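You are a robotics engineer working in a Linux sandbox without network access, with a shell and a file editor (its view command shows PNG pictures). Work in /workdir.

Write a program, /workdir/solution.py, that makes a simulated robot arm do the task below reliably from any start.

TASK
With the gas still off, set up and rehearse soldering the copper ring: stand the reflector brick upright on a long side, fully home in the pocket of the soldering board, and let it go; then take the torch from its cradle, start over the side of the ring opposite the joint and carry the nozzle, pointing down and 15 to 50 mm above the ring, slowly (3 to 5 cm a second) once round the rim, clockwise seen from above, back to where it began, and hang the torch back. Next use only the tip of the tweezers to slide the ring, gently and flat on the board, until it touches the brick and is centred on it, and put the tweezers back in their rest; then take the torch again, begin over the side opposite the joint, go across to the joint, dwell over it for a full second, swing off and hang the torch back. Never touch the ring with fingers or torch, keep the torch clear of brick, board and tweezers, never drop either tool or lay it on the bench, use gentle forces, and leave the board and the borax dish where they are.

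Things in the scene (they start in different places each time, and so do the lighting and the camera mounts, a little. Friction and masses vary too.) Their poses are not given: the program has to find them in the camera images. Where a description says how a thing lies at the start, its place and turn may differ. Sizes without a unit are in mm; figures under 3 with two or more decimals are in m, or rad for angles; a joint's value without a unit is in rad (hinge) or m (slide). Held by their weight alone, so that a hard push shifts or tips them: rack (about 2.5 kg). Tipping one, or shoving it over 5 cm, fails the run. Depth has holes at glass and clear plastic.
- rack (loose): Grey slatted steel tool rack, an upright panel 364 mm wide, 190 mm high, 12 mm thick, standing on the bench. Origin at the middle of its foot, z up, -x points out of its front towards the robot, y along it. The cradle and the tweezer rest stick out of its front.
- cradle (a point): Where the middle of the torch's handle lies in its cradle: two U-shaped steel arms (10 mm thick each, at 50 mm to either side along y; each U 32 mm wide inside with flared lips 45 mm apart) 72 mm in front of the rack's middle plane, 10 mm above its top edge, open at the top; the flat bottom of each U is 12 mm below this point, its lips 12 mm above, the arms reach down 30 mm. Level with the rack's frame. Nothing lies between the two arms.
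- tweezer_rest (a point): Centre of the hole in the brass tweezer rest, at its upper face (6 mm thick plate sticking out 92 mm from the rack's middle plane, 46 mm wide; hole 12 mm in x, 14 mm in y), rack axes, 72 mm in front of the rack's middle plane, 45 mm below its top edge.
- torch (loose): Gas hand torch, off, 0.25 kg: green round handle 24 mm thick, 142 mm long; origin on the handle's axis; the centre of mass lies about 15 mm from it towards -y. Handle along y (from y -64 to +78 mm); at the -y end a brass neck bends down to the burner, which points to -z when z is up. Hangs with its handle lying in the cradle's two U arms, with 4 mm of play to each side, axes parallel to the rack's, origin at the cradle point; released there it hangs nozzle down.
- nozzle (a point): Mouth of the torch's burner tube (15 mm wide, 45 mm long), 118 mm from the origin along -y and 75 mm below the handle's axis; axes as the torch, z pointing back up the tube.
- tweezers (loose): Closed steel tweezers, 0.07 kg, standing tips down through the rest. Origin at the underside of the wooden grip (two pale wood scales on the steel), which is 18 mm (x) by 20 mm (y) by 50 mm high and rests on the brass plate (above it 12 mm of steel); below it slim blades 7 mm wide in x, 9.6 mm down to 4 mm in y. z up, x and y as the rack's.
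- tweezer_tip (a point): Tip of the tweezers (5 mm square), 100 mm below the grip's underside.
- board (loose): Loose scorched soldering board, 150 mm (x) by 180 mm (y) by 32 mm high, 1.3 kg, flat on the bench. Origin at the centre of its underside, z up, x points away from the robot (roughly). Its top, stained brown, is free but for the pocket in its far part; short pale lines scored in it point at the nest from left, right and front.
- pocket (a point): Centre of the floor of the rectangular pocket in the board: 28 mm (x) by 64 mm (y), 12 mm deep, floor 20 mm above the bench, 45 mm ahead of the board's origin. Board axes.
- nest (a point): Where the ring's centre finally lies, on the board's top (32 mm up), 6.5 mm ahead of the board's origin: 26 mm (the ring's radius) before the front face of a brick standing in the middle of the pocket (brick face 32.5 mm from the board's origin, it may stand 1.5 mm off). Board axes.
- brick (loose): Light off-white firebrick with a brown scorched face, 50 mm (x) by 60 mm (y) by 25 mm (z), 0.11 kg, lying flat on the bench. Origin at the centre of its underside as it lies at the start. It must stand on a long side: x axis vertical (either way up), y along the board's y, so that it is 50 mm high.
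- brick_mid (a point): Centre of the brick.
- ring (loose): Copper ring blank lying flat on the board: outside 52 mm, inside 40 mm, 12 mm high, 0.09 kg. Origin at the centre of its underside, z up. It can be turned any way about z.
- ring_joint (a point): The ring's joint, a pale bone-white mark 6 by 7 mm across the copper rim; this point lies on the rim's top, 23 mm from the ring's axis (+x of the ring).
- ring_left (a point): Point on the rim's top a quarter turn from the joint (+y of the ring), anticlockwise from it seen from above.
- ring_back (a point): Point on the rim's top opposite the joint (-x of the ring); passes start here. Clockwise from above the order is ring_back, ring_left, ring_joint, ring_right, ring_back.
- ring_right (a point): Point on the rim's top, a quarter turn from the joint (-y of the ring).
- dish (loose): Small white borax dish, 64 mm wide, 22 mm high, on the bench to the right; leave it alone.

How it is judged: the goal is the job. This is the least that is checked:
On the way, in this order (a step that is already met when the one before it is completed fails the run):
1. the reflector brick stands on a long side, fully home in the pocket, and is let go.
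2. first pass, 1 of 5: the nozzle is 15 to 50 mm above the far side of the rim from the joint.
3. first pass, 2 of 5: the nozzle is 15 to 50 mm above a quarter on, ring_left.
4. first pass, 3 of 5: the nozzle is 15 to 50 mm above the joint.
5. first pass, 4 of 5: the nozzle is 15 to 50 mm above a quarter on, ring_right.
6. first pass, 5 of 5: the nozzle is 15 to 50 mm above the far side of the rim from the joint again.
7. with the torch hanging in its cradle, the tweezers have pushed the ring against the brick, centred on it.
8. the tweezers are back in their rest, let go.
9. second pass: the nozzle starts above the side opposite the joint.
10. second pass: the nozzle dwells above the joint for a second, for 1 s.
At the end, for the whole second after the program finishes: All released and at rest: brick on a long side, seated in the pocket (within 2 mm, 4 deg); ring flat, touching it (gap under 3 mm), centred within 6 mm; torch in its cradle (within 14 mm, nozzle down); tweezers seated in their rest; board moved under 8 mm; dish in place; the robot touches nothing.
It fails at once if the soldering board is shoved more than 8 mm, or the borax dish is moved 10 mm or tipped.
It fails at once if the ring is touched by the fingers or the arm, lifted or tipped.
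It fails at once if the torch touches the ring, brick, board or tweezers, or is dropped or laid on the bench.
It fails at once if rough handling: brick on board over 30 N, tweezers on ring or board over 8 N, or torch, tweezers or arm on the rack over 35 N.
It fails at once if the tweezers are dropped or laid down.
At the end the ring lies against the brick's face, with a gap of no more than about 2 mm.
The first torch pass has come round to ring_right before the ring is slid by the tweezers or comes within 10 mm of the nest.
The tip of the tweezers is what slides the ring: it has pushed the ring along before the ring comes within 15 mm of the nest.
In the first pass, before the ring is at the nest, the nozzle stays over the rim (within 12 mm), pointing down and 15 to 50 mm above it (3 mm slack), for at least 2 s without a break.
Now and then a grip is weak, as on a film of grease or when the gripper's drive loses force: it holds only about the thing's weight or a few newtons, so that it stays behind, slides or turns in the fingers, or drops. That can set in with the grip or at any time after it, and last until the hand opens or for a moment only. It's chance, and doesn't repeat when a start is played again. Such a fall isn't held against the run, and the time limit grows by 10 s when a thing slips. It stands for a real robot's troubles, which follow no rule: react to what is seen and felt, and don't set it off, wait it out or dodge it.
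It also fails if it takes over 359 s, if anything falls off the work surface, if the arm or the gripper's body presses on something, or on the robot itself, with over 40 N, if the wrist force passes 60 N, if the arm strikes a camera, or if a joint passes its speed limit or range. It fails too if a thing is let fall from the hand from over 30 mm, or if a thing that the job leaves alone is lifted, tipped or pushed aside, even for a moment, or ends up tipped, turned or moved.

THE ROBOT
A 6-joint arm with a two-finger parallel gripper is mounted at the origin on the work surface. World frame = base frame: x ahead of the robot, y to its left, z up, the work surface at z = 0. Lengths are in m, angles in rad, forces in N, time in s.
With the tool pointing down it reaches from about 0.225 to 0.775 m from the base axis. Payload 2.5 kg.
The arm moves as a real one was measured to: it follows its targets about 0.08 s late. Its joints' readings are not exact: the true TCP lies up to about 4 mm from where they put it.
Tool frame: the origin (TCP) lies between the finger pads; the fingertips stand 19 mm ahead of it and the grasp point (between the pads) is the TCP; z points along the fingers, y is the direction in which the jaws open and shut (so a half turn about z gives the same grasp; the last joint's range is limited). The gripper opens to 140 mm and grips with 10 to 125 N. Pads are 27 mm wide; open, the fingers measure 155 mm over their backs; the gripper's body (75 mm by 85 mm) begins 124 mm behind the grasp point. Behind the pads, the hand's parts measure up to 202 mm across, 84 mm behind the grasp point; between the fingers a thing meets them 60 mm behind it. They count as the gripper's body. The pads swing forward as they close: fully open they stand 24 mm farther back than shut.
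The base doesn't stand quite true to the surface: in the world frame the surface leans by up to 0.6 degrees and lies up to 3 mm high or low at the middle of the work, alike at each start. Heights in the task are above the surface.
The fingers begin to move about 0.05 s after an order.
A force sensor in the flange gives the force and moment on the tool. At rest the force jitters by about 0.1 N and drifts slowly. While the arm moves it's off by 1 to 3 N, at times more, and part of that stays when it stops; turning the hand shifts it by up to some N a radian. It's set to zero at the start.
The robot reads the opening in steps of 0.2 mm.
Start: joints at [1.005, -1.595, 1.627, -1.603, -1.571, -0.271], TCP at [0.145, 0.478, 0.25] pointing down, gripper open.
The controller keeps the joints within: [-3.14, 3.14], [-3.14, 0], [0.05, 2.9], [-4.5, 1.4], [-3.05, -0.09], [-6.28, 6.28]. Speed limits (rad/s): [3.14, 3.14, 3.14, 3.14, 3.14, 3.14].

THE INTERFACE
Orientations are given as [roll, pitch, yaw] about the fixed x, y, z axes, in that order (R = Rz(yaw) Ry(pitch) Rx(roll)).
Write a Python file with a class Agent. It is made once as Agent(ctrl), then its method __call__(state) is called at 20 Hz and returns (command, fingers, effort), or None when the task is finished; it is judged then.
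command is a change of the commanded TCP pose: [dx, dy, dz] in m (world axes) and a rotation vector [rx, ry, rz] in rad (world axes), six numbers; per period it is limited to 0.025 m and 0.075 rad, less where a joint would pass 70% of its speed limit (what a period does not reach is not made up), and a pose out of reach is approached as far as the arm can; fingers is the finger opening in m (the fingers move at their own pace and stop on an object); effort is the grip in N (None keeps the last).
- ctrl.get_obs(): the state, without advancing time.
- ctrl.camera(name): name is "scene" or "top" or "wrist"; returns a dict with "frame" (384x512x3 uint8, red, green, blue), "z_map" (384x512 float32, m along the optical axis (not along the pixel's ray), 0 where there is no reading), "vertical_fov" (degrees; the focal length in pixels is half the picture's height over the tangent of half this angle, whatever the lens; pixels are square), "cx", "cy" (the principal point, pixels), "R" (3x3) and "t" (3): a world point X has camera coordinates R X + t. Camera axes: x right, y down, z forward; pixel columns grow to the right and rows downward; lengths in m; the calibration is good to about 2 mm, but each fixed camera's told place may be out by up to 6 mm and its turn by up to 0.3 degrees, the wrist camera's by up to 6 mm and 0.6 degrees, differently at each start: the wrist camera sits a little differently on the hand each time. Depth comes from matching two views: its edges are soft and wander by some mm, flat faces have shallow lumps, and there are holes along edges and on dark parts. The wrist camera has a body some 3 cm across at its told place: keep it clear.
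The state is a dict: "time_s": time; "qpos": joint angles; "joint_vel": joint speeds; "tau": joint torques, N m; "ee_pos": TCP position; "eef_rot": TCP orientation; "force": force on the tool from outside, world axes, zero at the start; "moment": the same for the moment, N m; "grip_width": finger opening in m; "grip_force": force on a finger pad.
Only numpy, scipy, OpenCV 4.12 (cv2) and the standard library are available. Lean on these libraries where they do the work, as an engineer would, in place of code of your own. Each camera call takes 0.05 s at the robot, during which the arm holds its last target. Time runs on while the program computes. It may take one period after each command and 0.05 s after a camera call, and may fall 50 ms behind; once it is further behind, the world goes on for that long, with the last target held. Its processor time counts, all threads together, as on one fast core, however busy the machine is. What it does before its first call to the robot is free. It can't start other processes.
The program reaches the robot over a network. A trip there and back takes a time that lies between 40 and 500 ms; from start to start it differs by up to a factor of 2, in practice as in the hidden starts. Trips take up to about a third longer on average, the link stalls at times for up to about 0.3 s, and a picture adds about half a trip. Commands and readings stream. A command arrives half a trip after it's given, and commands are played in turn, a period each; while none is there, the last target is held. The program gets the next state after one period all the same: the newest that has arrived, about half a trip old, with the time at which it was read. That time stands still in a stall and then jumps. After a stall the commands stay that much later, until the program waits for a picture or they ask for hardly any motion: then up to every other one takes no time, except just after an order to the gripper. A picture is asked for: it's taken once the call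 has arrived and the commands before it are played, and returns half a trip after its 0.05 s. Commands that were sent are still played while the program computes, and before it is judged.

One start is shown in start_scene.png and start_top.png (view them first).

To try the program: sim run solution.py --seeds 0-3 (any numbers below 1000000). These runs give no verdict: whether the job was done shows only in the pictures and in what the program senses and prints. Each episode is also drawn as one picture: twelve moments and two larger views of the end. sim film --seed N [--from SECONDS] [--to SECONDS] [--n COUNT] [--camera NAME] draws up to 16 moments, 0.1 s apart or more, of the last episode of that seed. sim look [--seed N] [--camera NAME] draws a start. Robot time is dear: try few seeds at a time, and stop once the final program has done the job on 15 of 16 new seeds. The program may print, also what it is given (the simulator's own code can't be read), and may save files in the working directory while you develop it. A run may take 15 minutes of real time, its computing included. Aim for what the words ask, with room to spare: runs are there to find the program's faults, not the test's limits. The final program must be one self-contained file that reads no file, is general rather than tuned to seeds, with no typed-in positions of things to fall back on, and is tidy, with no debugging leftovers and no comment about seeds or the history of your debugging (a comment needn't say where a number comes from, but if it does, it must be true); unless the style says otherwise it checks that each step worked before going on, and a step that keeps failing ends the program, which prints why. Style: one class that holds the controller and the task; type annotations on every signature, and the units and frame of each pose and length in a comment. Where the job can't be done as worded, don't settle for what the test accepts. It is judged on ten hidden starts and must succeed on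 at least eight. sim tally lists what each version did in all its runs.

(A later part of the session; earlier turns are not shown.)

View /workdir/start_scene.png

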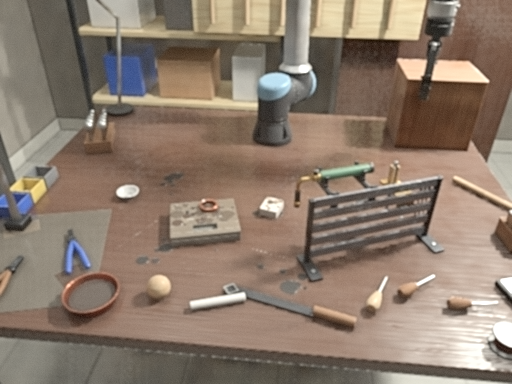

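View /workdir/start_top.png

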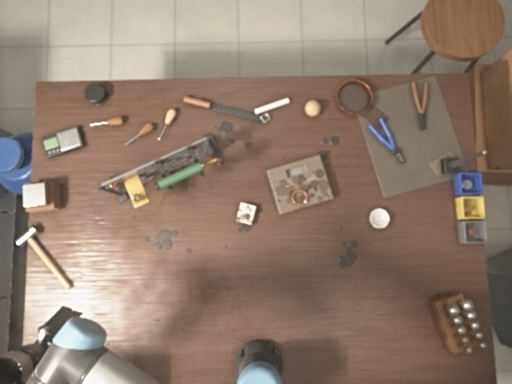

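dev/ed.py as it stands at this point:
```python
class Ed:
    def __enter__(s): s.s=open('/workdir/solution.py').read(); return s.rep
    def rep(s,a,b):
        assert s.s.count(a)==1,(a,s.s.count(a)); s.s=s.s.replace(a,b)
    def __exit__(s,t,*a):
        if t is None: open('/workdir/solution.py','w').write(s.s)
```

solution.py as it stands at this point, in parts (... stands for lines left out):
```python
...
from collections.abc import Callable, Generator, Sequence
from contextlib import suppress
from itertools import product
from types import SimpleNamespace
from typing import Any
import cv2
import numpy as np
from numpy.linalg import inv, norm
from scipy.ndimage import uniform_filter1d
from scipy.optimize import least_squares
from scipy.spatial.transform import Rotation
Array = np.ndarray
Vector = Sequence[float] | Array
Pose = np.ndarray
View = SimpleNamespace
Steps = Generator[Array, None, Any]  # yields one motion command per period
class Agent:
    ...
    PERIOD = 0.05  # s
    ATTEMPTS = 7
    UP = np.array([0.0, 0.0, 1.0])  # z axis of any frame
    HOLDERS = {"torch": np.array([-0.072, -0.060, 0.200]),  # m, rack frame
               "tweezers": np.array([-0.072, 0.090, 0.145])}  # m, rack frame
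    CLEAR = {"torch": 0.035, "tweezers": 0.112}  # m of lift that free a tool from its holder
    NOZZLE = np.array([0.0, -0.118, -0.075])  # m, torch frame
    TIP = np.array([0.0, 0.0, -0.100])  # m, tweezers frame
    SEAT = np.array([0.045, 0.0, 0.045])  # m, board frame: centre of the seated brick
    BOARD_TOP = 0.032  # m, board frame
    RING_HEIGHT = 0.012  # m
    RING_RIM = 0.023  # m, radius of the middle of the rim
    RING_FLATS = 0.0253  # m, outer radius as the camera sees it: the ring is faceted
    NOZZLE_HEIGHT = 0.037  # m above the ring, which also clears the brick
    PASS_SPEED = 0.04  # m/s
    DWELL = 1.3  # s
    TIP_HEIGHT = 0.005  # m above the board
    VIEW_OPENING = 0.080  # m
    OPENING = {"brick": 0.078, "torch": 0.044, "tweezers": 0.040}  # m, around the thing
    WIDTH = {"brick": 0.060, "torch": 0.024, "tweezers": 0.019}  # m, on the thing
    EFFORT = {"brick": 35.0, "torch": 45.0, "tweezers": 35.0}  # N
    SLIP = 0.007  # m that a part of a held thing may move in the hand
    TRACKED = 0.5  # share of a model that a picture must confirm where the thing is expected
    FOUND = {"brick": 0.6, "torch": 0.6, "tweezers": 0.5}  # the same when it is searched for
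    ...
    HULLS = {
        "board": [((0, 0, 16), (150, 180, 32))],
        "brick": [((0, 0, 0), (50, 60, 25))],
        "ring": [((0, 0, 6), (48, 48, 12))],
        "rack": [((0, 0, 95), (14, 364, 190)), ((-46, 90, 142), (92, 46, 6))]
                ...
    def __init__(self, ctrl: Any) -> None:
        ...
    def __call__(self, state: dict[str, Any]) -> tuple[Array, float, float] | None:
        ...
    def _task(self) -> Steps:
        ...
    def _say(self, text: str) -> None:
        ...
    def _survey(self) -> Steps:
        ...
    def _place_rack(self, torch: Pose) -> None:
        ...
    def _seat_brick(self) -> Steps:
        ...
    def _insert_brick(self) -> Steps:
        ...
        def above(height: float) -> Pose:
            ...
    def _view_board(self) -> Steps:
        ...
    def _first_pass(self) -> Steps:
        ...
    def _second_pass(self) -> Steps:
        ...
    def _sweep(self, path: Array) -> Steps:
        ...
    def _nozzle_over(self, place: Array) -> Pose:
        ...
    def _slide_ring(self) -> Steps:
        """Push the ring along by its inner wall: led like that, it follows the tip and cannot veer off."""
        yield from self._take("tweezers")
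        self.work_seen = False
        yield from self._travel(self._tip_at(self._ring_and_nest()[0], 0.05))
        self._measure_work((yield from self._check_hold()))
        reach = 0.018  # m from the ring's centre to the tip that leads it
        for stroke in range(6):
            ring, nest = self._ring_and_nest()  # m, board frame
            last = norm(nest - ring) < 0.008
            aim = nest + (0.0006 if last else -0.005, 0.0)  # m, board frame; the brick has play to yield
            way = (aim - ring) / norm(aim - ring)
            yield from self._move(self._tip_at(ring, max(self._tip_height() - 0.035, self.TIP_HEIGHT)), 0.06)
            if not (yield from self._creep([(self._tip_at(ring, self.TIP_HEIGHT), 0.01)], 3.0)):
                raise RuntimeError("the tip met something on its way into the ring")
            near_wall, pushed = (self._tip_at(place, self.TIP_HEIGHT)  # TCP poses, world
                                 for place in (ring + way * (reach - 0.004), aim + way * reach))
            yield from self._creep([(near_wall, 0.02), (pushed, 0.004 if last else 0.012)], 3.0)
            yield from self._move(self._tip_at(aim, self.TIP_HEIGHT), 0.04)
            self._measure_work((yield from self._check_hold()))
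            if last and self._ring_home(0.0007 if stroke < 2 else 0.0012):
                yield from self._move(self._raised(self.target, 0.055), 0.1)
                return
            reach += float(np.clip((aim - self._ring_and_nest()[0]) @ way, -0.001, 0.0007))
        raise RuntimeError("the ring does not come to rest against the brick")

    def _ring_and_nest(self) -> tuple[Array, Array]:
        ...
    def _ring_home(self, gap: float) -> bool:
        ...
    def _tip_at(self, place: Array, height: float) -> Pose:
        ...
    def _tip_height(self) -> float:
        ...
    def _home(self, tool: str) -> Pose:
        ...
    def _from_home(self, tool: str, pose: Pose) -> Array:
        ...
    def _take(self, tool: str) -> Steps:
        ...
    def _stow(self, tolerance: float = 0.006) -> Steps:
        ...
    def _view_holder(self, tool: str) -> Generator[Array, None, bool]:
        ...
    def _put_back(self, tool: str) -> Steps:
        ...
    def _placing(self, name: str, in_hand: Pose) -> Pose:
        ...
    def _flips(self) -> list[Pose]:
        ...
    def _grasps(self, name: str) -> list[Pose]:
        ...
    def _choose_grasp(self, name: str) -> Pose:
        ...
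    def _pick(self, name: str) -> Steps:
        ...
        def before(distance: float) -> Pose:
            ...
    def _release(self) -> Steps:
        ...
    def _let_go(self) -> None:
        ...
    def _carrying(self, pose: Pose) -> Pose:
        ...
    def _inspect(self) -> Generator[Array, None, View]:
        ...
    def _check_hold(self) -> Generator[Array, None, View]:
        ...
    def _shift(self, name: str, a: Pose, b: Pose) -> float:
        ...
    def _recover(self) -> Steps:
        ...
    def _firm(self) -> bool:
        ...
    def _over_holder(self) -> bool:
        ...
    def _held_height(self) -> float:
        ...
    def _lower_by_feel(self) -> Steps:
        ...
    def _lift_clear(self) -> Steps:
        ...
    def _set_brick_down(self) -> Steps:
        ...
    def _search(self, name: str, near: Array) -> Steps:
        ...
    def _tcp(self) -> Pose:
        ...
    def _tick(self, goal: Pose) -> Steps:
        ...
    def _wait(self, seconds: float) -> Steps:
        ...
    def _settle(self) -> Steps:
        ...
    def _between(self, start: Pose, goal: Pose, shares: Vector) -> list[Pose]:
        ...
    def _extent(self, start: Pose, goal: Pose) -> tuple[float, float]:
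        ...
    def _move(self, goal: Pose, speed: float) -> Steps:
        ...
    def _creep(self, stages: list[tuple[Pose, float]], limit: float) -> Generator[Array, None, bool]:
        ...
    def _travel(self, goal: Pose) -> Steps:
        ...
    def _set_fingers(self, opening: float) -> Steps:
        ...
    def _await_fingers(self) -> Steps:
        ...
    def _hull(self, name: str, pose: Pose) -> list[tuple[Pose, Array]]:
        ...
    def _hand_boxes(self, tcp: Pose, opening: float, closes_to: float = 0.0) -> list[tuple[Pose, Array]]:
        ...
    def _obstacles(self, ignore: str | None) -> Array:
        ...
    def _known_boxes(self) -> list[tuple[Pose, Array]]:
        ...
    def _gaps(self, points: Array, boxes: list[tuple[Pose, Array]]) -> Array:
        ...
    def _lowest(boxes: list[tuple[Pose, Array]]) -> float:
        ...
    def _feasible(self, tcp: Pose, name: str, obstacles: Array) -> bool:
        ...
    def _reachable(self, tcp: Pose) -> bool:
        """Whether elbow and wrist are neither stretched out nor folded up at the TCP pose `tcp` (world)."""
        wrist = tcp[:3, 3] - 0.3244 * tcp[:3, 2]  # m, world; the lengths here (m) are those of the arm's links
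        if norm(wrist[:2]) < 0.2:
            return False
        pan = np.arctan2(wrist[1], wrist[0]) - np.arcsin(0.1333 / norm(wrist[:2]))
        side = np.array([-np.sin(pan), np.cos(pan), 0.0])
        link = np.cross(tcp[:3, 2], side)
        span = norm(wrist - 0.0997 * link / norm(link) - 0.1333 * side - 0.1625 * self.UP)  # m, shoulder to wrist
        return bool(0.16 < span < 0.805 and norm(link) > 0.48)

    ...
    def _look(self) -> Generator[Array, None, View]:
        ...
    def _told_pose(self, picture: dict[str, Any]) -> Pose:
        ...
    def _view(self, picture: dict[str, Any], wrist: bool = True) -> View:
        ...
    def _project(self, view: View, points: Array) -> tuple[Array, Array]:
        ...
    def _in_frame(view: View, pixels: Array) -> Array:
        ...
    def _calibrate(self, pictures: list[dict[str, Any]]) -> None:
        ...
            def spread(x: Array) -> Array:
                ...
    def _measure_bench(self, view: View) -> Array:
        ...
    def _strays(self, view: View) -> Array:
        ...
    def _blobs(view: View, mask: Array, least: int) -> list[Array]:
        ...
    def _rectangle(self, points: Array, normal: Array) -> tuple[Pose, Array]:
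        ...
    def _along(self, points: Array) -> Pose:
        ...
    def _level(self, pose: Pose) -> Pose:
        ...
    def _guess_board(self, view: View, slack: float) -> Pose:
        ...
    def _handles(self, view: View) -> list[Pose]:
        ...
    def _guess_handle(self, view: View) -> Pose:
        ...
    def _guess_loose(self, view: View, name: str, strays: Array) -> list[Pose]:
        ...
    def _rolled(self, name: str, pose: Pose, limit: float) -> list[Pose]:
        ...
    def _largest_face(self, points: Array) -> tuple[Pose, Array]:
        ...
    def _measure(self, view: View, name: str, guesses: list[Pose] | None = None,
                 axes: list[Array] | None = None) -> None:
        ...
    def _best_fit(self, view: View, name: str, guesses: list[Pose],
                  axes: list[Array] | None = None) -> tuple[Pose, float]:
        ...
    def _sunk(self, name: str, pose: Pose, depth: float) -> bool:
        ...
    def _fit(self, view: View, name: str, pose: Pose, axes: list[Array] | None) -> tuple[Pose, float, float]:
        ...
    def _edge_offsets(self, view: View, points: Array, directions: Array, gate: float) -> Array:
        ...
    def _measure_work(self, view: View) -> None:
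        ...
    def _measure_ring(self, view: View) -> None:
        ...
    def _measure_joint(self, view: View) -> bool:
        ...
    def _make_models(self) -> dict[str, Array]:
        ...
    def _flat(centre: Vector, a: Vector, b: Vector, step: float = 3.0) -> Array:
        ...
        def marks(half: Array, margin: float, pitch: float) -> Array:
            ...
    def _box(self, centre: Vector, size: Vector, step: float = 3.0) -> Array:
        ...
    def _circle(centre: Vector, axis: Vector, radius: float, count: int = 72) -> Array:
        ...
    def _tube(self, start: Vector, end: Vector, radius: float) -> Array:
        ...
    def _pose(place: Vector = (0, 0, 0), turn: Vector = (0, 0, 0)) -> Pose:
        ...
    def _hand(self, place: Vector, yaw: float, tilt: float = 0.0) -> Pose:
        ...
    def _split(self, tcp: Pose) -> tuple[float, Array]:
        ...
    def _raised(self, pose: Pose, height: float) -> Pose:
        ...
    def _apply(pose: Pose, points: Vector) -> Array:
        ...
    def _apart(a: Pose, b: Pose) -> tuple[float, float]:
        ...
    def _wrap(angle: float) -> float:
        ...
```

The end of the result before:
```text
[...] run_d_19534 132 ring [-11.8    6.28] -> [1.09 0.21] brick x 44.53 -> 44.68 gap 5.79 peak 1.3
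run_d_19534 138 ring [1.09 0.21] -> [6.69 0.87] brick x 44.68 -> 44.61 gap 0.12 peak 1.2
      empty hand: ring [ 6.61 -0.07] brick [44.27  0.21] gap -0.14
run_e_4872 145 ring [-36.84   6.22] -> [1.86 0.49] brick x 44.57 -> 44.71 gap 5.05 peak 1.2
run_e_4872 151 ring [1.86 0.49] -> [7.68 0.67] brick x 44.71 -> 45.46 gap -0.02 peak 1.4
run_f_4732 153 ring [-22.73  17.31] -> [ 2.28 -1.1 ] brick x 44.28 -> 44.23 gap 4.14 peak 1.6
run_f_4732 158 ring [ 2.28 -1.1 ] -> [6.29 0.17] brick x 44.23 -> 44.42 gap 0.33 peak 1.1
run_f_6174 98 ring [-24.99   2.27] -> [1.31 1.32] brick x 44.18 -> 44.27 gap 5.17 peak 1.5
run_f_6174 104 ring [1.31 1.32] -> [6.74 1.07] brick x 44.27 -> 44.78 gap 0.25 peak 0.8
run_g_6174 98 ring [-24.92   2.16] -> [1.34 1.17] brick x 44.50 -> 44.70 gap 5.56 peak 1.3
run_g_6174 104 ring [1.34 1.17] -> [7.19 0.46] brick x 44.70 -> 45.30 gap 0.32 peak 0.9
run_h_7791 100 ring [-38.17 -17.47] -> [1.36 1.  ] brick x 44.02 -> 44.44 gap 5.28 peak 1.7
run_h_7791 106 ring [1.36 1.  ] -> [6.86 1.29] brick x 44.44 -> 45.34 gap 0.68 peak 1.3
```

```bash
cd /workdir/dev && python - <<'E'
from ed import Ed
with Ed() as rep:
    rep('''  # m, board frame; the brick has play to yield
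''','''  # m, board frame; the brick has play to yield
            aim[0] = min(aim[0], 0.0083)  # m, board frame: where that play ends
''')
    rep('''            if last and self._ring_home(0.0007 if stroke < 2 else 0.0012):
''','''            yielded = self._ring_and_nest()[1][0] - nest[0] > 0.0005  # so the ring has reached the brick
            if last and self._ring_home(0.0013 if yielded or stroke > 1 else 0.0007):
''')
    rep("the lengths here (m) are those of the arm's links","the lengths here (m) are those of arm and hand")
E
cd ..; awk 'length>120{print NR": "length": "$0}' solution.py; sed -n 1,330p solution.py
```

```bash
cd /workdir; sed -n 330,680p solution.py; python - <<'E'
import ast,re
src=open('/workdir/solution.py').read(); t=ast.parse(src)
for n in ast.walk(t):
    if isinstance(n,ast.FunctionDef):
        if n.returns is None or any(a.annotation is None for a in n.args.args if a.arg!='self'): print('UNANNOTATED',n.name)
        if len(re.findall(r'\b'+n.name+r'\b',src))<2 and not n.name.startswith('__'): print('UNUSED',n.name)
for c in re.findall(r'^    ([A-Z_]+) =',src,re.M):
    if len(re.findall(r'\b'+c+r'\b',src))<2: print('UNUSED',c)
print(re.findall(r'(?i)seed|debug|todo',src))
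E
```

```text
"""Set up and rehearse soldering a copper ring, with the gas off.

Units are m, rad, N and s, except that part drawings are in mm where a comment says so.
A pose is a 4x4 matrix (m) that maps the frame of a thing into the frame its comment names;
a number written into a call has the unit and frame that the called method states.
"World" is the base frame as the joint readings give it. That is a few mm out, differently
in each posture, so every target is measured again with the wrist camera from close by.
Frames are those of the task, except that the brick's origin is its centre; "tool frame" is the TCP's.
"""
from collections.abc import Callable, Generator, Sequence
from contextlib import suppress
from itertools import product
from types import SimpleNamespace
from typing import Any

import cv2
import numpy as np
from numpy.linalg import inv, norm
from scipy.ndimage import uniform_filter1d
from scipy.optimize import least_squares
from scipy.spatial.transform import Rotation

Array = np.ndarray
Vector = Sequence[float] | Array
Pose = np.ndarray
View = SimpleNamespace
Steps = Generator[Array, None, Any]  # yields one motion command per period


class Agent:
    """The controller and the task. A step that goes wrong raises RuntimeError and is tried again."""

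    PERIOD = 0.05  # s
    ATTEMPTS = 7
    UP = np.array([0.0, 0.0, 1.0])  # z axis of any frame

    HOLDERS = {"torch": np.array([-0.072, -0.060, 0.200]),  # m, rack frame
               "tweezers": np.array([-0.072, 0.090, 0.145])}  # m, rack frame
    CLEAR = {"torch": 0.035, "tweezers": 0.112}  # m of lift that free a tool from its holder
    NOZZLE = np.array([0.0, -0.118, -0.075])  # m, torch frame
    TIP = np.array([0.0, 0.0, -0.100])  # m, tweezers frame
    SEAT = np.array([0.045, 0.0, 0.045])  # m, board frame: centre of the seated brick
    BOARD_TOP = 0.032  # m, board frame
    RING_HEIGHT = 0.012  # m
    RING_RIM = 0.023  # m, radius of the middle of the rim
    RING_FLATS = 0.0253  # m, outer radius as the camera sees it: the ring is faceted

    NOZZLE_HEIGHT = 0.037  # m above the ring, which also clears the brick
    PASS_SPEED = 0.04  # m/s
    DWELL = 1.3  # s
    TIP_HEIGHT = 0.005  # m above the board

    VIEW_OPENING = 0.080  # m
    OPENING = {"brick": 0.078, "torch": 0.044, "tweezers": 0.040}  # m, around the thing
    WIDTH = {"brick": 0.060, "torch": 0.024, "tweezers": 0.019}  # m, on the thing
    EFFORT = {"brick": 35.0, "torch": 45.0, "tweezers": 35.0}  # N
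    SLIP = 0.007  # m that a part of a held thing may move in the hand
    TRACKED = 0.5  # share of a model that a picture must confirm where the thing is expected
    FOUND = {"brick": 0.6, "torch": 0.6, "tweezers": 0.5}  # the same when it is searched for

    # Boxes that enclose each thing: centre and size (mm, frame of the thing).
    HULLS = {
        "board": [((0, 0, 16), (150, 180, 32))],
        "brick": [((0, 0, 0), (50, 60, 25))],
        "ring": [((0, 0, 6), (48, 48, 12))],
        "rack": [((0, 0, 95), (14, 364, 190)), ((-46, 90, 142), (92, 46, 6))]
                + [((-50, y, 191), (96, 10, 42)) for y in (-110, -10)],
        "torch": [((0, 7, 0), (24, 142, 24)), ((0, -93, 5), (16, 58, 28)), ((0, -118, -37), (15, 15, 76))],
        "tweezers": [((0, 0, 31), (18, 20, 62)), ((0, 0, -50), (7, 9, 100))],
    }

    def __init__(self, ctrl: Any) -> None:
        self.ctrl = ctrl
        self.models = self._make_models()
        self.shells = {name: np.vstack([self._box(*box, 10)[::3, :3] for box in hull])
                       for name, hull in self.HULLS.items()}  # points on the hulls (m, frame of the thing)
        self.state = ctrl.get_obs()
        self.target = self._tcp()  # commanded TCP pose, world
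        self.yaw = self._split(self.target)[0]  # rad, of the target, not wrapped
        self.opening = float(self.state["grip_width"])  # m, commanded
        self.effort = 20.0  # N
        self.mount = inv(self.target) @ self._told_pose(ctrl.camera("wrist"))  # told camera pose, tool frame
        self.mount_error = np.eye(4)  # takes the told camera pose to the true one, tool frame
        self.depth_scale = 1.0
        self.poses: dict[str, Pose] = {}  # things where last seen, world
        self.bench = np.zeros(3)  # its height is bench @ (x, y, 1) (m, world)
        self.fixtures = np.empty((0, 3))  # m, world: what else lay on the bench at the start
        self.clutter = np.empty((0, 3))  # m, world: low things seen by the last search
        self.work_seen = False  # whether nothing can have moved ring and brick since they were measured
        self.tool_out: str | None = None  # tool that has not been seen back in its holder
        self.tool_in_use = False  # as against on its way back
        self.held: str | None = None
        self.in_hand = np.eye(4)  # the held thing, tool frame
        self.as_gripped = np.eye(4)  # the held thing when the fingers closed, tool frame
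        self.held_width: float | None = None  # m, opening that is being watched
        self.watch_force = False  # whether a fading grip force counts as trouble
        self.picked_at = np.eye(4)  # TCP pose (world) where the held thing was gripped
        self.steps = self._task()

    def __call__(self, state: dict[str, Any]) -> tuple[Array, float, float] | None:
        self.state = state
        command = next(self.steps, None)
        return None if command is None else (command, self.opening, self.effort)

    # ------------------------------------------------------------------ the task

    def _task(self) -> Steps:
        plan: list[tuple[str, Callable[[], Steps]]] = [
            ("survey the bench", self._survey),
            ("seat the brick", self._seat_brick),
            ("first pass", self._first_pass),
            ("hang the torch", self._stow),
            ("slide the ring", self._slide_ring),
            ("put the tweezers back", self._stow),
            ("second pass", self._second_pass),
            ("hang the torch again", self._stow),
        ]
        for title, step in plan:
            for attempt in range(self.ATTEMPTS):
                try:
                    if attempt:
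                        yield from self._recover()
                    yield from step()
                    self._say(f"{title}: done")
                    break
                except RuntimeError as trouble:
                    self._say(f"{title}: {trouble}")
            else:
                self._say(f"giving up: '{title}' failed {self.ATTEMPTS} times")
                return
        self._say("finished")

    def _say(self, text: str) -> None:
        print(f"[{self.state['time_s']:5.1f} s] {text}")

    def _survey(self) -> Steps:
        """Place things roughly with the top camera, then calibrate the wrist camera and measure them."""
        top = self._view(self.ctrl.camera("top"), wrist=False)
        self.poses["board"] = self._guess_board(top, 0.009)
        self._place_rack(self._level(self._guess_handle(top)))
        points = np.vstack(self._blobs(top, self._measure_bench(top) > 0.01, 20))  # m, world
        self.fixtures = points[self._gaps(points, self._known_boxes()) > 0.03]
        self.opening = self.VIEW_OPENING
        yield from self._travel(self._home("torch") @ self._hand((0, 0, 0.085), np.pi / 2))
        rack_picture = (yield from self._look()).picture
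        pictures = []
        for height, turn in ((0.19, 90), (0.12, 90), (0.12, 0), (0.12, -90)):  # m and degrees, board frame
            yield from self._travel(self.poses["board"] @ self._hand((0, 0, height), np.radians(turn)))
            view = yield from self._look()
            if not pictures:
                self.poses["board"] = self._guess_board(view, 0.003)
            pictures.append(view.picture)
        self._calibrate(pictures)
        self._measure_ring(self._view(pictures[-1]))
        view = self._view(rack_picture)
        torch = self._level(self._guess_handle(view))  # world
        self._measure(view, "torch", [torch @ self._pose((0, y, 0)) for y in (0, 0.008, -0.008)])
        self._place_rack(self._level(self.poses["torch"]))
        self._measure(view, "rack", [self.poses["rack"] @ self._pose((0, y, 0)) for y in (0, 0.006, -0.006)])

    def _place_rack(self, torch: Pose) -> None:
        """Infer rack and tools from the pose (world) of the hanging torch."""
        self.poses["rack"] = torch @ self._pose(-self.HOLDERS["torch"])
        self.poses.update({tool: self._home(tool) for tool in self.HOLDERS})

    def _seat_brick(self) -> Steps:
        """Grip the brick's ends with the hand leaning 45 degrees one way, and lean it the other way."""
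        if not self.held:
            between = (self.poses["board"][:3, 3] + self.poses["torch"][:3, 3]) / 2  # m, world
            yield from self._search("brick", self.poses["brick"][:3, 3] if "brick" in self.poses else 0.87 * between)
            brick = self.poses["brick"]  # world
            self.fixtures = self.fixtures[self._gaps(self.fixtures, self._hull("brick", brick)) > 0.025]
            if norm((inv(self.poses["board"]) @ brick)[:3, 3] - self.SEAT) > 0.004:
                yield from self._pick("brick")
        if self.held:
            yield from self._insert_brick()
        yield from self._view_board()

    def _insert_brick(self) -> Steps:
        """Aim at the pocket, lower the brick until it meets the floor, and let go."""
        seat = inv(self.poses["board"]) @ self._placing("brick", self.in_hand)  # board frame

        def above(height: float) -> Pose:
            """TCP pose (world) with the brick `height` m above its seat."""
            return self._carrying(self.poses["board"] @ self._raised(seat, height))

        yield from self._travel(above(0.04))
        self._measure((yield from self._check_hold()), "board")
        yield from self._move(above(0.017), 0.06)
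        self._measure((yield from self._check_hold()), "board")
        yield from self._move(above(0.0145), 0.02)
        self.watch_force = False
        yield from self._creep([(above(0.010), 0.003), (above(0.003), 0.008), (above(-0.0007), 0.003)], 2.5)
        short = self.target[2, 3] - above(0.0)[2, 3]  # m
        if short > 0.003:
            raise RuntimeError(f"the brick stopped {short * 1000:.0f} mm short of the pocket's floor")
        yield from self._release()

    def _view_board(self) -> Steps:
        """With an empty hand, measure board, seated brick, ring and joint, unless that is up to date."""
        if self.work_seen or self.held:
            return
        self.opening = self.VIEW_OPENING
        for x in (-0.06, -0.01, -0.10):  # m, board frame; another viewpoint moves the glints on the copper
            yield from self._travel(self.poses["board"] @ self._hand((x, 0, 0.125), 0.0))
            view = yield from self._look()
            self._measure_work(view)
            if self._measure_joint(view):
                self.work_seen = True
                return
        raise RuntimeError("the ring's joint is not seen")

    def _first_pass(self) -> Steps:
        """Once round the rim, clockwise from the side opposite the joint."""
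        yield from self._view_board()
        yield from self._take("torch")
        angles = np.linspace(np.pi, -np.pi, round(2 * np.pi * self.RING_RIM / self.PASS_SPEED / self.PERIOD) + 1)
        yield from self._sweep(self.RING_RIM * np.c_[np.cos(angles), np.sin(angles)])
        yield from self._move(self._raised(self.target, 0.04), 0.08)
        yield from self._check_hold()  # the pass counts only if the torch sat still in the hand

    def _second_pass(self) -> Steps:
        """Across the ring to the joint, dwell there, and swing off."""
        yield from self._view_board()
        if self.held != "torch" and not self._ring_home(0.0018):
            yield from self._slide_ring()
            yield from self._stow()
            yield from self._view_board()
        yield from self._take("torch")
        count = round(2 * self.RING_RIM / self.PASS_SPEED / self.PERIOD) + 1
        yield from self._sweep(np.linspace((-self.RING_RIM, 0), (self.RING_RIM, 0), count))
        yield from self._wait(self.DWELL)
        swing = self.poses["board"][:3, :3] @ (-0.07, 0.04, 0.04)  # m, world
        yield from self._move(self._pose(swing) @ self.target, 0.12)
        yield from self._check_hold()

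    def _sweep(self, path: Array) -> Steps:
        """Bring the nozzle straight down over the start of `path` (m, x and y, ring frame)
        and follow it at a point a period."""
        yield from self._travel(self._raised(self._nozzle_over(path[0]), 0.035))
        yield from self._check_hold()
        goals = np.array([self._nozzle_over(place) for place in path])  # TCP poses, world
        yield from self._move(goals[0], 0.06)
        yield from self._settle()
        for goal in goals[1:]:
            yield from self._tick(goal)
            if norm(goals[:, :3, 3] - self.state["ee_pos"], axis=1).min() > 0.004:
                raise RuntimeError("the nozzle left its path")
        yield from self._settle()
        if self._apart(self._tcp(), goals[-1])[0] > 0.002:
            raise RuntimeError("the nozzle did not reach the end of its path")

    def _nozzle_over(self, place: Array) -> Pose:
        """TCP pose (world) with the nozzle pointing down over `place` (m, x and y, ring frame)."""
        nozzle = self.poses["board"] @ self._pose(turn=(0, 0, np.pi / 2))  # world; handle towards the robot
        nozzle[:3, 3] = self._apply(self.poses["ring"], (*place, self.RING_HEIGHT + self.NOZZLE_HEIGHT))
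        return self._carrying(nozzle @ self._pose(-self.NOZZLE))

    def _slide_ring(self) -> Steps:
        """Push the ring along by its inner wall: led like that, it follows the tip and cannot veer off."""
        yield from self._take("tweezers")
        self.work_seen = False
        yield from self._travel(self._tip_at(self._ring_and_nest()[0], 0.05))
        self._measure_work((yield from self._check_hold()))
        reach = 0.018  # m from the ring's centre to the tip that leads it
        for stroke in range(6):
            ring, nest = self._ring_and_nest()  # m, board frame
            last = norm(nest - ring) < 0.008
            aim = nest + (0.0006 if last else -0.005, 0.0)  # m, board frame; the brick has play to yield
            aim[0] = min(aim[0], 0.0083)  # m, board frame: where that play ends
            way = (aim - ring) / norm(aim - ring)
            yield from self._move(self._tip_at(ring, max(self._tip_height() - 0.035, self.TIP_HEIGHT)), 0.06)
            if not (yield from self._creep([(self._tip_at(ring, self.TIP_HEIGHT), 0.01)], 3.0)):
                raise RuntimeError("the tip met something on its way into the ring")
            near_wall, pushed = (self._tip_at(place, self.TIP_HEIGHT)  # TCP poses, world
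                                 for place in (ring + way * (reach - 0.004), aim + way * reach))
            yield from self._creep([(near_wall, 0.02), (pushed, 0.004 if last else 0.012)], 3.0)
            yield from self._move(self._tip_at(aim, self.TIP_HEIGHT), 0.04)
            self._measure_work((yield from self._check_hold()))
            yielded = self._ring_and_nest()[1][0] - nest[0] > 0.0005  # so the ring has reached the brick
            if last and self._ring_home(0.0013 if yielded or stroke > 1 else 0.0007):
                yield from self._move(self._raised(self.target, 0.055), 0.1)
                return
            reach += float(np.clip((aim - self._ring_and_nest()[0]) @ way, -0.001, 0.0007))
        raise RuntimeError("the ring does not come to rest against the brick")

    def _ring_and_nest(self) -> tuple[Array, Array]:
        """Centre of the ring, and where it touches the middle of the brick (m, x and y, board frame)."""
        ring, brick = ((inv(self.poses["board"]) @ self.poses[name])[:2, 3]  # m, board frame
                       for name in ("ring", "seated brick"))
        return ring, brick - (0.0125 + self.RING_FLATS, 0.0)

    def _ring_home(self, gap: float) -> bool:
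        """Whether the ring is centred on the brick and within `gap` m of it."""
        ring, nest = self._ring_and_nest()  # m, board frame
        return bool(nest[0] - ring[0] < gap and abs(nest[1] - ring[1]) < 0.002 + gap)

    def _tip_at(self, place: Array, height: float) -> Pose:
        """TCP pose (world) with the tweezers upright, their tip `height` m over `place` (m, board frame)."""
        return self._carrying(self.poses["board"] @ self._pose(np.r_[place, self.BOARD_TOP + height] - self.TIP))

    def _tip_height(self) -> float:
        """Commanded height (m) of the tweezers' tip above the board."""
        tip = self._apply(inv(self.poses["board"]) @ self.target @ self.in_hand, self.TIP)  # m, board frame
        return float(tip[2] - self.BOARD_TOP)

    # ------------------------------------------------------------------ taking and putting back

    def _home(self, tool: str) -> Pose:
        """Pose (world) of a tool in its holder."""
        return self.poses["rack"] @ self._pose(self.HOLDERS[tool])

    def _from_home(self, tool: str, pose: Pose) -> Array:
        """Offset (m, rack axes) from its holder of a tool at `pose` (world)."""
        return (inv(self._home(tool)) @ pose)[:3, 3]

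    def _take(self, tool: str) -> Steps:
        """Take a tool from its holder, unless it is in the hand already."""
        if self.held:
            return
        self.tool_out = tool
        yield from self._stow(0.025)
        self.tool_out, self.tool_in_use = tool, True
        yield from self._pick(tool)
        yield from self._check_hold()
        yield from self._move(self._pose(self.poses["rack"][:3, 0] * -0.07) @ self.target, 0.15)

    def _stow(self, tolerance: float = 0.006) -> Steps:
        """Get the tool that is out into its holder, from the hand or from wherever it lies,
        until it is seen there upright and within `tolerance` m."""
```

```text
        until it is seen there upright and within `tolerance` m."""
        tool = self.tool_out
        if tool is None:
            return
        for _ in range(self.ATTEMPTS):
            if self.held:
                yield from self._put_back(tool)
            near = norm(self._from_home(tool, self.poses[tool])[:2]) < 0.15
            if not (near and (yield from self._view_holder(tool))):
                yield from self._search(tool, self.poses[tool][:3, 3])
            upright = self.poses[tool][:3, 2] @ self.poses["rack"][:3, 2] > np.cos(np.radians(8))
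            if upright and norm(self._from_home(tool, self.poses[tool])) < tolerance:
                self.tool_out = None
                return
            self._say(f"picking up the {tool}: not properly in the holder")
            yield from self._pick(tool)
        raise RuntimeError(f"the {tool} will not stay in the holder")

    def _view_holder(self, tool: str) -> Generator[Array, None, bool]:
        """Measure the rack, and the tool if it is in its holder; tell whether it is."""
        self.opening = self.VIEW_OPENING
        height = 0.075 if tool == "torch" else 0.11  # m above the holder
        yield from self._travel(self._home(tool) @ self._hand((0, 0.01, height), -np.pi / 2))
        view = yield from self._look()
        self._measure(view, "rack", axes=[self.UP])
        home = self._home(tool)  # world
        if tool == "torch":
            guesses = [guess for y in (0, -0.012, 0.012)  # world; y in m along the cradle
                       for guess in self._rolled(tool, home @ self._pose((0, y, 0)), 1.6)]
            pose, support = self._best_fit(view, tool, guesses)  # world
            if support < self.FOUND[tool]:
                return False
        else:  # pale wood hardly shows against brass, but the head stands out in the depth
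            points = self._apply(inv(home), view.points).reshape(-1, 3)  # m, frame of the rest
            head = points[np.all(abs(points - (0, 0, 0.065)) < (0.02, 0.02, 0.022), axis=1)]
            if len(head) < 100:
                return False
            top = np.percentile(head[:, 2], 95)  # m, frame of the rest
            centre = np.median(head[head[:, 2] > top - 0.005, :2], axis=0)  # m, frame of the rest
            before = inv(home) @ self.poses[tool]  # frame of the rest
            turned = abs(before[1, 0]) > abs(before[0, 0])  # put back a quarter turn round
            pose = home @ self._pose((*centre, max(top - 0.062, 0.0)), (0, 0, turned * np.pi / 2))  # world
        self.poses[tool] = pose
        return True

    def _put_back(self, tool: str) -> Steps:
        """Lower the held tool into its holder and let go."""
        self.tool_in_use, self.watch_force = False, self._firm()
        if not self._over_holder():
            above = self._raised(self._placing(tool, self.in_hand), self.CLEAR[tool])  # world
            yield from self._travel(self._carrying(self._pose(self.poses["rack"][:3, 0] * -0.07) @ above))
            yield from self._move(self._carrying(above), 0.12)
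        rack, support = self._best_fit((yield from self._inspect()), "rack", [self.poses["rack"]], [self.UP])  # world
        if support > 0.35:  # a slanted hand sees little of it; failing that, the last measurement stands
            self.poses["rack"] = rack
        goal = self._carrying(self._placing(tool, self.in_hand))  # TCP pose, world
        up = self.poses["rack"][:3, 2]  # unit vector, world
        height = self._held_height()  # m above home
        yield from self._move(self._pose(up * height) @ goal, 0.04)
        stages = [(0.103, 0.02), (0.096, 0.005), (0.07, 0.03), (0.004, 0.012), (-0.001, 0.004)]  # m above home, m/s
        yield from self._creep([(self._pose(up * level) @ goal, speed) for level, speed in stages
                                if level < max(height, 0.0)], 3.5)
        short = self._held_height()  # m above home
        if short > 0.004:
            yield from self._lift_clear()
            raise RuntimeError(f"the {tool} stopped {short * 1000:.0f} mm above the holder")
        yield from self._release()

    def _placing(self, name: str, in_hand: Pose) -> Pose:
        """Best pose (world) in its holder or pocket for a thing that sits at `in_hand` (tool frame)."""
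        if name == "brick":
            seat = self.poses["board"] @ self._pose(self.SEAT, (0, np.pi / 2, 0))  # world
            options = sorted((seat @ flip for flip in self._flips()),
                             key=lambda pose: -(pose @ inv(in_hand))[0, 2])  # rather point away from the robot
        elif name == "torch":
            # Let go askew, the torch swings down by itself, shifted so that it passes the rack's end.
            options = [self._home(name) @ self._pose((0, -0.016 if roll < -25 else 0, 0), (0, np.radians(roll), 0))
                       for roll in sorted(range(-120, 121, 10), key=abs)]
        else:
            options = [self._home(name) @ self._pose(turn=(0, 0, turn * np.pi / 2)) for turn in (0, 2, 1, -1)]
        obstacles = self._obstacles(name)  # m, world
        for pose in options:  # world
            if self._feasible(pose @ inv(in_hand), name, obstacles):
                return pose
        raise RuntimeError(f"the {name} cannot be put away as it is held")

    def _flips(self) -> list[Pose]:
        """The turns (poses in its own frame) that leave a box as it is."""
        return [self._pose(turn=turn) for turn in np.pi * np.eye(4, 3)]

    def _grasps(self, name: str) -> list[Pose]:
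        """TCP poses in the frame of the thing, the best first."""
        pose = self.poses[name]  # world
        if name == "brick":
            # Near an upper edge, so that the pads clear the bench and later the board; away from the rack.
            slants = [self._hand((x, 0, z), np.pi, -np.radians(lean)) for x, z, lean in (  # m, m, degrees; brick frame
                (-0.014, 0.0125, 45), (-0.014, 0.015, 45), (-0.014, 0.014, 35), (-0.014, 0.014, 55),
                (-0.019, 0.012, 45), (-0.014, 0.005, 70), (-0.012, 0.0, 90), (-0.014, 0.012, 25))]
            flips = sorted(self._flips(), key=lambda flip: -norm(
                self._apply(pose @ flip @ slants[0], (0, 0, -0.2)) - self.poses["rack"][:3, 3]))
            return [flip @ slant for group in (slants[:2], slants[2:]) for flip in flips for slant in group]
        if name == "torch":
            top = np.arctan2(pose[2, 0], pose[2, 2])  # rad about the handle, from its z axis to straight up
            options = np.array(list(product(
                (-0.008, 0.002, 0.010, 0.012),  # m above the handle's axis
                (-0.015, 0.0, -0.027, 0.02, -0.04),  # m along it, torch frame
                (0, 0.25, -0.25),  # rad of roll about it
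                (0, 0.35, -0.35, 0.7, -0.7),  # rad of lean along it
                (-1, 1))))  # camera towards the burner or away
            costs = abs(options - (-0.008, -0.015, 0, 0, -1)) @ (10, 20, 3, 1, 0.4)
            return [self._pose(turn=(0, top + roll, 0)) @ self._hand((0, along, height), side * np.pi / 2, lean)
                    for height, along, roll, lean, side in options[np.argsort(costs)]]
        grasps = [self._hand((0, 0, 0.030), yaw) for yaw in np.pi * np.array([-0.5, 0, 0.5, 1])]  # tweezers frame
        # Lying tweezers are gripped at a slant, `along` m up their grip,
        # with the pads' lowest corner `bite` m past their axis.
        for side, along, bite, lean, turn in product((1, -1), (0.030, 0.042, 0.015), (0.0065, 0.004),
                                                     np.radians([45, 60, 72]), range(4)):
            offset = 0.019 * np.sin(lean) + 0.0135 * np.cos(lean) - bite  # m from their axis
            grasps.append(self._pose(turn=(0, 0, turn * np.pi / 2))
                          @ self._hand((offset, 0, along), np.pi * (side > 0), side * lean))
        return grasps

    def _choose_grasp(self, name: str) -> Pose:
        """The best TCP pose (frame of the thing) from which it can be both picked up and put away."""
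        obstacles = np.vstack([self._obstacles(name), self.clutter])  # m, world
        for grasp in self._grasps(name):
            if self._feasible(self.poses[name] @ grasp, name, obstacles):
                with suppress(RuntimeError):
                    self._placing(name, inv(grasp))
                    return grasp
        raise RuntimeError(f"the {name} cannot be gripped there")

    def _pick(self, name: str) -> Steps:
        """Grip a thing and lift it clear."""
        grasp = self._choose_grasp(name)  # TCP pose, frame of the thing
        in_holder = name != "brick" and norm(self._from_home(name, self.poses[name])) < 0.03
        self.opening = self.OPENING[name]

        def before(distance: float) -> Pose:
            """TCP pose (world) `distance` m short of the grasp."""
            return self.poses[name] @ grasp @ self._pose((0, 0, -distance))

        if in_holder:
            yield from self._travel(before(0.06))
            yield from self._move(before(0.0), 0.07)
            yield from self._settle()
        else:
            for _ in range(3):  # the closer look may call for another grasp
                yield from self._travel(before(0.11))
                yield from self._move(before(0.055), 0.12)
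                view = yield from self._look()
                self._measure_bench(view)
                rough = self.poses[name]  # world
                self._measure(view, name, self._rolled(name, rough, np.pi))
                if (self._shift(name, rough, self.poses[name]) < 0.015
                        and self._feasible(before(0.0), name, self._obstacles(name))):
                    break
                grasp = self._choose_grasp(name)
            else:
                raise RuntimeError(f"the {name} cannot be gripped there")
            yield from self._move(before(0.05), 0.1)
            yield from self._move(before(0.01), 0.08)
            if not (yield from self._creep([(before(0.0), 0.01)], 4.0)):
                raise RuntimeError(f"the fingers met something on their way to the {name}")
        self.effort = self.EFFORT[name]
        yield from self._set_fingers(0.0)
        width = self.state["grip_width"]  # m
        if abs(width - self.WIDTH[name]) > 0.005:
            yield from self._set_fingers(self.OPENING[name])
            raise RuntimeError(f"the fingers closed to {width * 1000:.0f} mm on the {name}")
        self.held, self.held_width, self.watch_force = name, width, True
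        self.in_hand = self.as_gripped = inv(grasp)
        self.picked_at, self.clutter = self.target, np.empty((0, 3))
        if in_holder:
            yield from self._lift_clear()
        else:
            yield from self._move(self._raised(self.target, 0.03), 0.08)
            yield from self._move(self.target @ self._pose((0, 0, -0.07)), 0.15)

    def _release(self) -> Steps:
        """Let go and back away."""
        name = self.held
        self._let_go()
        yield from self._set_fingers(self.OPENING[name])
        yield from self._move(self.target @ self._pose((0, 0, -0.055)), 0.12)

    def _let_go(self) -> None:
        """Note that the hand is empty, and where the thing was last."""
        self.poses[self.held] = self._tcp() @ self.in_hand
        self.held = self.held_width = None
        self.tool_in_use = self.watch_force = False

    def _carrying(self, pose: Pose) -> Pose:
        """TCP pose (world) that puts the held thing at `pose` (world)."""
        return pose @ inv(self.in_hand)

    def _inspect(self) -> Generator[Array, None, View]:
        """Measure how the held thing sits in the hand: between flat pads it can only slide,
        turn about the jaw axis or, being round, roll."""
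        view = yield from self._look()
        name, before = self.held, view.tcp @ self.in_hand  # world
        axes = [view.tcp[:3, 1]] + ([before[:3, 1]] if name == "torch" else [])  # unit vectors, world
        pose, support = self._best_fit(view, name, [before, self._raised(before, -0.008)], axes)  # world
        if support < (0.75 if name == "brick" else 0.8) or self._shift(name, before, pose) > 0.004:
            guesses = [view.tcp @ self._pose((0, 0, slide), (0, turn, 0)) @ self.in_hand  # world
                       for slide in (0, 0.008, 0.016, 0.026, 0.036, 0.045)  # m, tool frame
                       for turn in np.radians([0, 7, -7, 15, -15, 25, -25, 40, -40, 60, -60])]
            guesses += self._rolled(name, pose if support else before, np.pi)
            pose, support = self._best_fit(view, name, guesses, axes)
        if support < self.TRACKED:
            raise RuntimeError(f"the {name} cannot be made out in the hand")
        self.in_hand = inv(view.tcp) @ pose
        return view

    def _check_hold(self) -> Generator[Array, None, View]:
        """Inspect the held thing, which must not have moved in the hand."""
        before = self.in_hand  # tool frame
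        view = yield from self._inspect()
        if self._shift(self.held, before, self.in_hand) > self.SLIP:
            raise RuntimeError(f"the {self.held} moved in the hand")
        return view

    def _shift(self, name: str, a: Pose, b: Pose) -> float:
        """Farthest (m) that any part of a thing moves between two poses in the same frame."""
        return float(norm(self._apply(a, self.shells[name]) - self._apply(b, self.shells[name]), axis=1).max())

    def _recover(self) -> Steps:
        """After trouble, go on if the grip is firm and true. Otherwise empty the hand,
        and get a tool that is out back into its holder."""
        self.held_width, self.watch_force = None, False
        yield from self._settle()
        yield from self._await_fingers()
        if self.held and self.state["grip_width"] < 0.004:
            self._say(f"the {self.held} left the hand")
            self.work_seen = False
            self._let_go()
        elif self._over_holder() and self._held_height() < self.CLEAR[self.held] - 0.012:
            yield from self._lower_by_feel()
        if self.held:
            self.held_width = self.state["grip_width"]
            yield from self._inspect()
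            sound = self._firm() and self._shift(self.held, self.as_gripped, self.in_hand) < self.SLIP
            if sound and (self.held == "brick" or self.tool_in_use):
                self.watch_force = True
                yield from self._lift_clear()
                return
        elif self.target[2, 3] < 0.26:
            yield from self._move(self.target @ self._pose((0, 0, -0.06)), 0.1)
        if self.held == "brick":
            yield from self._set_brick_down()
        elif self.tool_out:
            if self.held and not self._over_holder():
                yield from self._lift_clear()
            yield from self._stow()

    def _firm(self) -> bool:
        """Whether the pads press about as hard as ordered."""
        return bool(self.state["grip_force"] > 0.7 * self.effort)

    def _over_holder(self) -> bool:
        """Whether the held thing is a tool in or above its holder."""
        return self.held in self.HOLDERS and norm(self._from_home(self.held, self.target @ self.in_hand)[:2]) < 0.03

    def _held_height(self) -> float:
        """Commanded height (m, along the rack's z) of the held tool above its place in the holder."""
        return float(self._from_home(self.held, self.target @ self.in_hand)[2])

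    def _lower_by_feel(self) -> Steps:
        """Let go of a tool that is part way in its holder once it rests there, however far it has slid."""
        up = self.poses["rack"][:3, 2]  # unit vector, world
        seated = self._pose(-up * (self._held_height() + 0.001)) @ self.target  # TCP pose, world
        yield from self._move(self._pose(up * 0.005) @ self.target, 0.05)  # takes off any load
        yield from self._creep([(seated, 0.006)], 3.5)
        yield from self._release()

    def _lift_clear(self) -> Steps:
        """Raise the held thing straight out of its holder, or above what is on the board."""
        if self._over_holder():
            up, lift = self.poses["rack"][:3, 2], self.CLEAR[self.held] - self._held_height()  # world; m
        else:
            up, lift = self.UP, 0.08 - self._lowest(self._hull(self.held, self.target @ self.in_hand))  # world; m
        yield from self._move(self._pose(up * max(lift, 0.0)) @ self.target, 0.1)

    def _set_brick_down(self) -> Steps:
        """Put the brick back where it was picked up, to be gripped anew."""
        if norm((self.target - self.picked_at)[:2, 3]) > 0.02:
            yield from self._lift_clear()
            yield from self._travel(self._raised(self.picked_at, 0.06) @ self._pose((0, 0, -0.04)))
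            yield from self._move(self._raised(self.picked_at, 0.04), 0.1)
            yield from self._inspect()
        lying, hanging = (self._lowest(self._hull("brick", self.picked_at @ in_hand))
                          for in_hand in (self.as_gripped, self.in_hand))  # m, world
        down = self._raised(self.picked_at, max(lying - hanging, 0.0) + 0.001)  # TCP pose, world
        yield from self._creep([(down, 0.015)], 3.0)
        yield from self._release()

    def _search(self, name: str, near: Array) -> Steps:
        """Look for a loose thing from above, starting at `near` (m, world)."""
        self.opening = self.VIEW_OPENING
        self.poses.pop(name, None)
        try:
            places = list(near[:2] + np.array([(0, 0), (-0.13, 0), (0.12, 0), (0, 0.17), (0, -0.17)]))  # m, world
            for _ in range(len(places)):
                place = places.pop(0)  # m, world
                hand = place - (0.07, 0)  # m, world; puts the camera rather than the fingers there
                hand *= np.clip(norm(hand), 0.3, 0.68) / norm(hand)
                yield from self._travel(self._hand((*hand, 0.26), 0.0))
                view = yield from self._look()
                strays = self._strays(view)
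                pose, support = self._best_fit(view, name, self._guess_loose(view, name, strays))  # world
                whole = self._in_frame(view, self._project(view, self._apply(pose, self.shells[name]))[0]).all()
                if support >= self.FOUND[name] and whole:
                    self.poses[name] = pose
                    points = np.vstack(self._blobs(view, strays, 100) + [self.clutter])[::3]  # m, world
                    self.clutter = points[(points[:, 2] < 0.06) & (self._gaps(points, self._hull(name, pose)) > 0.008)]
                    return
                if support >= self.TRACKED and norm(pose[:2, 3] - place) > 0.03:
                    places.insert(0, pose[:2, 3])
            raise RuntimeError(f"the {name} cannot be found")
        finally:
            self.poses.setdefault(name, self._pose((near[0], near[1], 0)))

    # ------------------------------------------------------------------ motion

    def _tcp(self) -> Pose:
        """Measured TCP pose, world."""
        return self._pose(self.state["ee_pos"], Rotation.from_euler("xyz", self.state["eef_rot"]).as_rotvec())

    def _tick(self, goal: Pose) -> Steps:
        """Command the TCP pose `goal` (world) for one period, and watch the grip."""
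        turn = Rotation.from_matrix(goal[:3, :3] @ self.target[:3, :3].T).as_rotvec()  # rad, world
        command = np.r_[goal[:3, 3] - self.target[:3, 3], turn]  # m and rad, world
        self.target = goal
        self.yaw += self._wrap(self._split(goal)[0] - self.yaw)
        yield command
        if self.held_width is not None and abs(self.state["grip_width"] - self.held_width) > 0.004:
            raise RuntimeError(f"the {self.held} slipped")
        if self.watch_force and self.state["grip_force"] < 0.4 * self.effort:
            raise RuntimeError(f"the grip on the {self.held} went weak")

    def _wait(self, seconds: float) -> Steps:
        end = self.state["time_s"] + seconds
        while self.state["time_s"] < end:
            yield from self._tick(self.target)

    def _settle(self) -> Steps:
        """Wait until the readings show the arm at its target, or show that it gets no nearer."""
        deadline = self.state["time_s"] + 1.5
        while self.state["time_s"] < deadline:
            yield from self._tick(self.target)
            distance, angle = self._apart(self._tcp(), self.target)  # m, rad
[]
```

```bash
cd /workdir/dev && python - <<'E'
from ed import Ed
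with Ed() as rep:
    rep("# Boxes that enclose each thing: centre","# Boxes that stand for each thing when routes and grasps are planned: centre")
E
cd ..; awk 'length>120{print NR": "length}' solution.py; md5sum solution.py; sim run solution.py --seeds 104-107
```

```text
74fa059b92d36c0a08ab818d4f3b1c90  solution.py
seed 104: ran (238.38 s, 9.28 s of it while the program computed)
  peaks (forces smoothed over 0.04 s; joint_speed as a share of its limit): {'wrist_N': 15.15, 'joint_speed': 0.47}
  printed:
    [ 17.1 s] survey the bench: done
    [ 47.8 s] seat the brick: done
    [ 62.5 s] first pass: the torch moved in the hand
    [ 91.0 s] first pass: the torch moved in the hand
    [128.0 s] first pass: done
    [142.6 s] hang the torch: done
    [174.6 s] slide the ring: done
    [195.2 s] put the tweezers back: done
    [222.9 s] second pass: done
    [236.5 s] hang the torch again: done
    [236.5 s] finished
seed 105: ran (166.8 s, 2.62 s of it while the program computed)
  peaks (forces smoothed over 0.04 s; joint_speed as a share of its limit): {'wrist_N': 8.98, 'joint_speed': 0.44}
  printed:
    [ 16.1 s] survey the bench: done
    [ 44.8 s] seat the brick: done
    [ 65.6 s] first pass: done
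    [ 78.5 s] hang the torch: done
    [108.0 s] slide the ring: done
    [127.4 s] put the tweezers back: done
    [152.6 s] second pass: done
    [165.0 s] hang the torch again: done
    [165.0 s] finished
seed 106: ran (166.31 s, 2.51 s of it while the program computed)
  peaks (forces smoothed over 0.04 s; joint_speed as a share of its limit): {'wrist_N': 12.78, 'joint_speed': 0.49}
  printed:
    [ 16.0 s] survey the bench: done
    [ 44.7 s] seat the brick: done
    [ 65.4 s] first pass: done
    [ 78.2 s] hang the torch: done
    [107.4 s] slide the ring: done
    [126.7 s] put the tweezers back: done
    [151.9 s] second pass: done
    [164.5 s] hang the torch again: done
    [164.5 s] finished
seed 107: ran (177.27 s, 3.49 s of it while the program computed)
  peaks (forces smoothed over 0.04 s; joint_speed as a share of its limit): {'wrist_N': 16.43, 'joint_speed': 0.47}
  printed:
    [ 15.1 s] survey the bench: done
    [ 42.9 s] seat the brick: done
    [ 51.0 s] first pass: the grip on the torch went weak
    [ 75.5 s] first pass: done
    [ 88.4 s] hang the torch: done
    [117.9 s] slide the ring: done
    [137.3 s] put the tweezers back: done
    [162.6 s] second pass: done
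    [175.5 s] hang the torch again: done
    [175.5 s] finished
seed 104 drawn, picture: /workdir/pics/film_43_104.png
seed 105 drawn, picture: /workdir/pics/film_43_105.png
seed 106 drawn, picture: /workdir/pics/film_43_106.png
seed 107 drawn, picture: /workdir/pics/film_43_107.png
4 run
```

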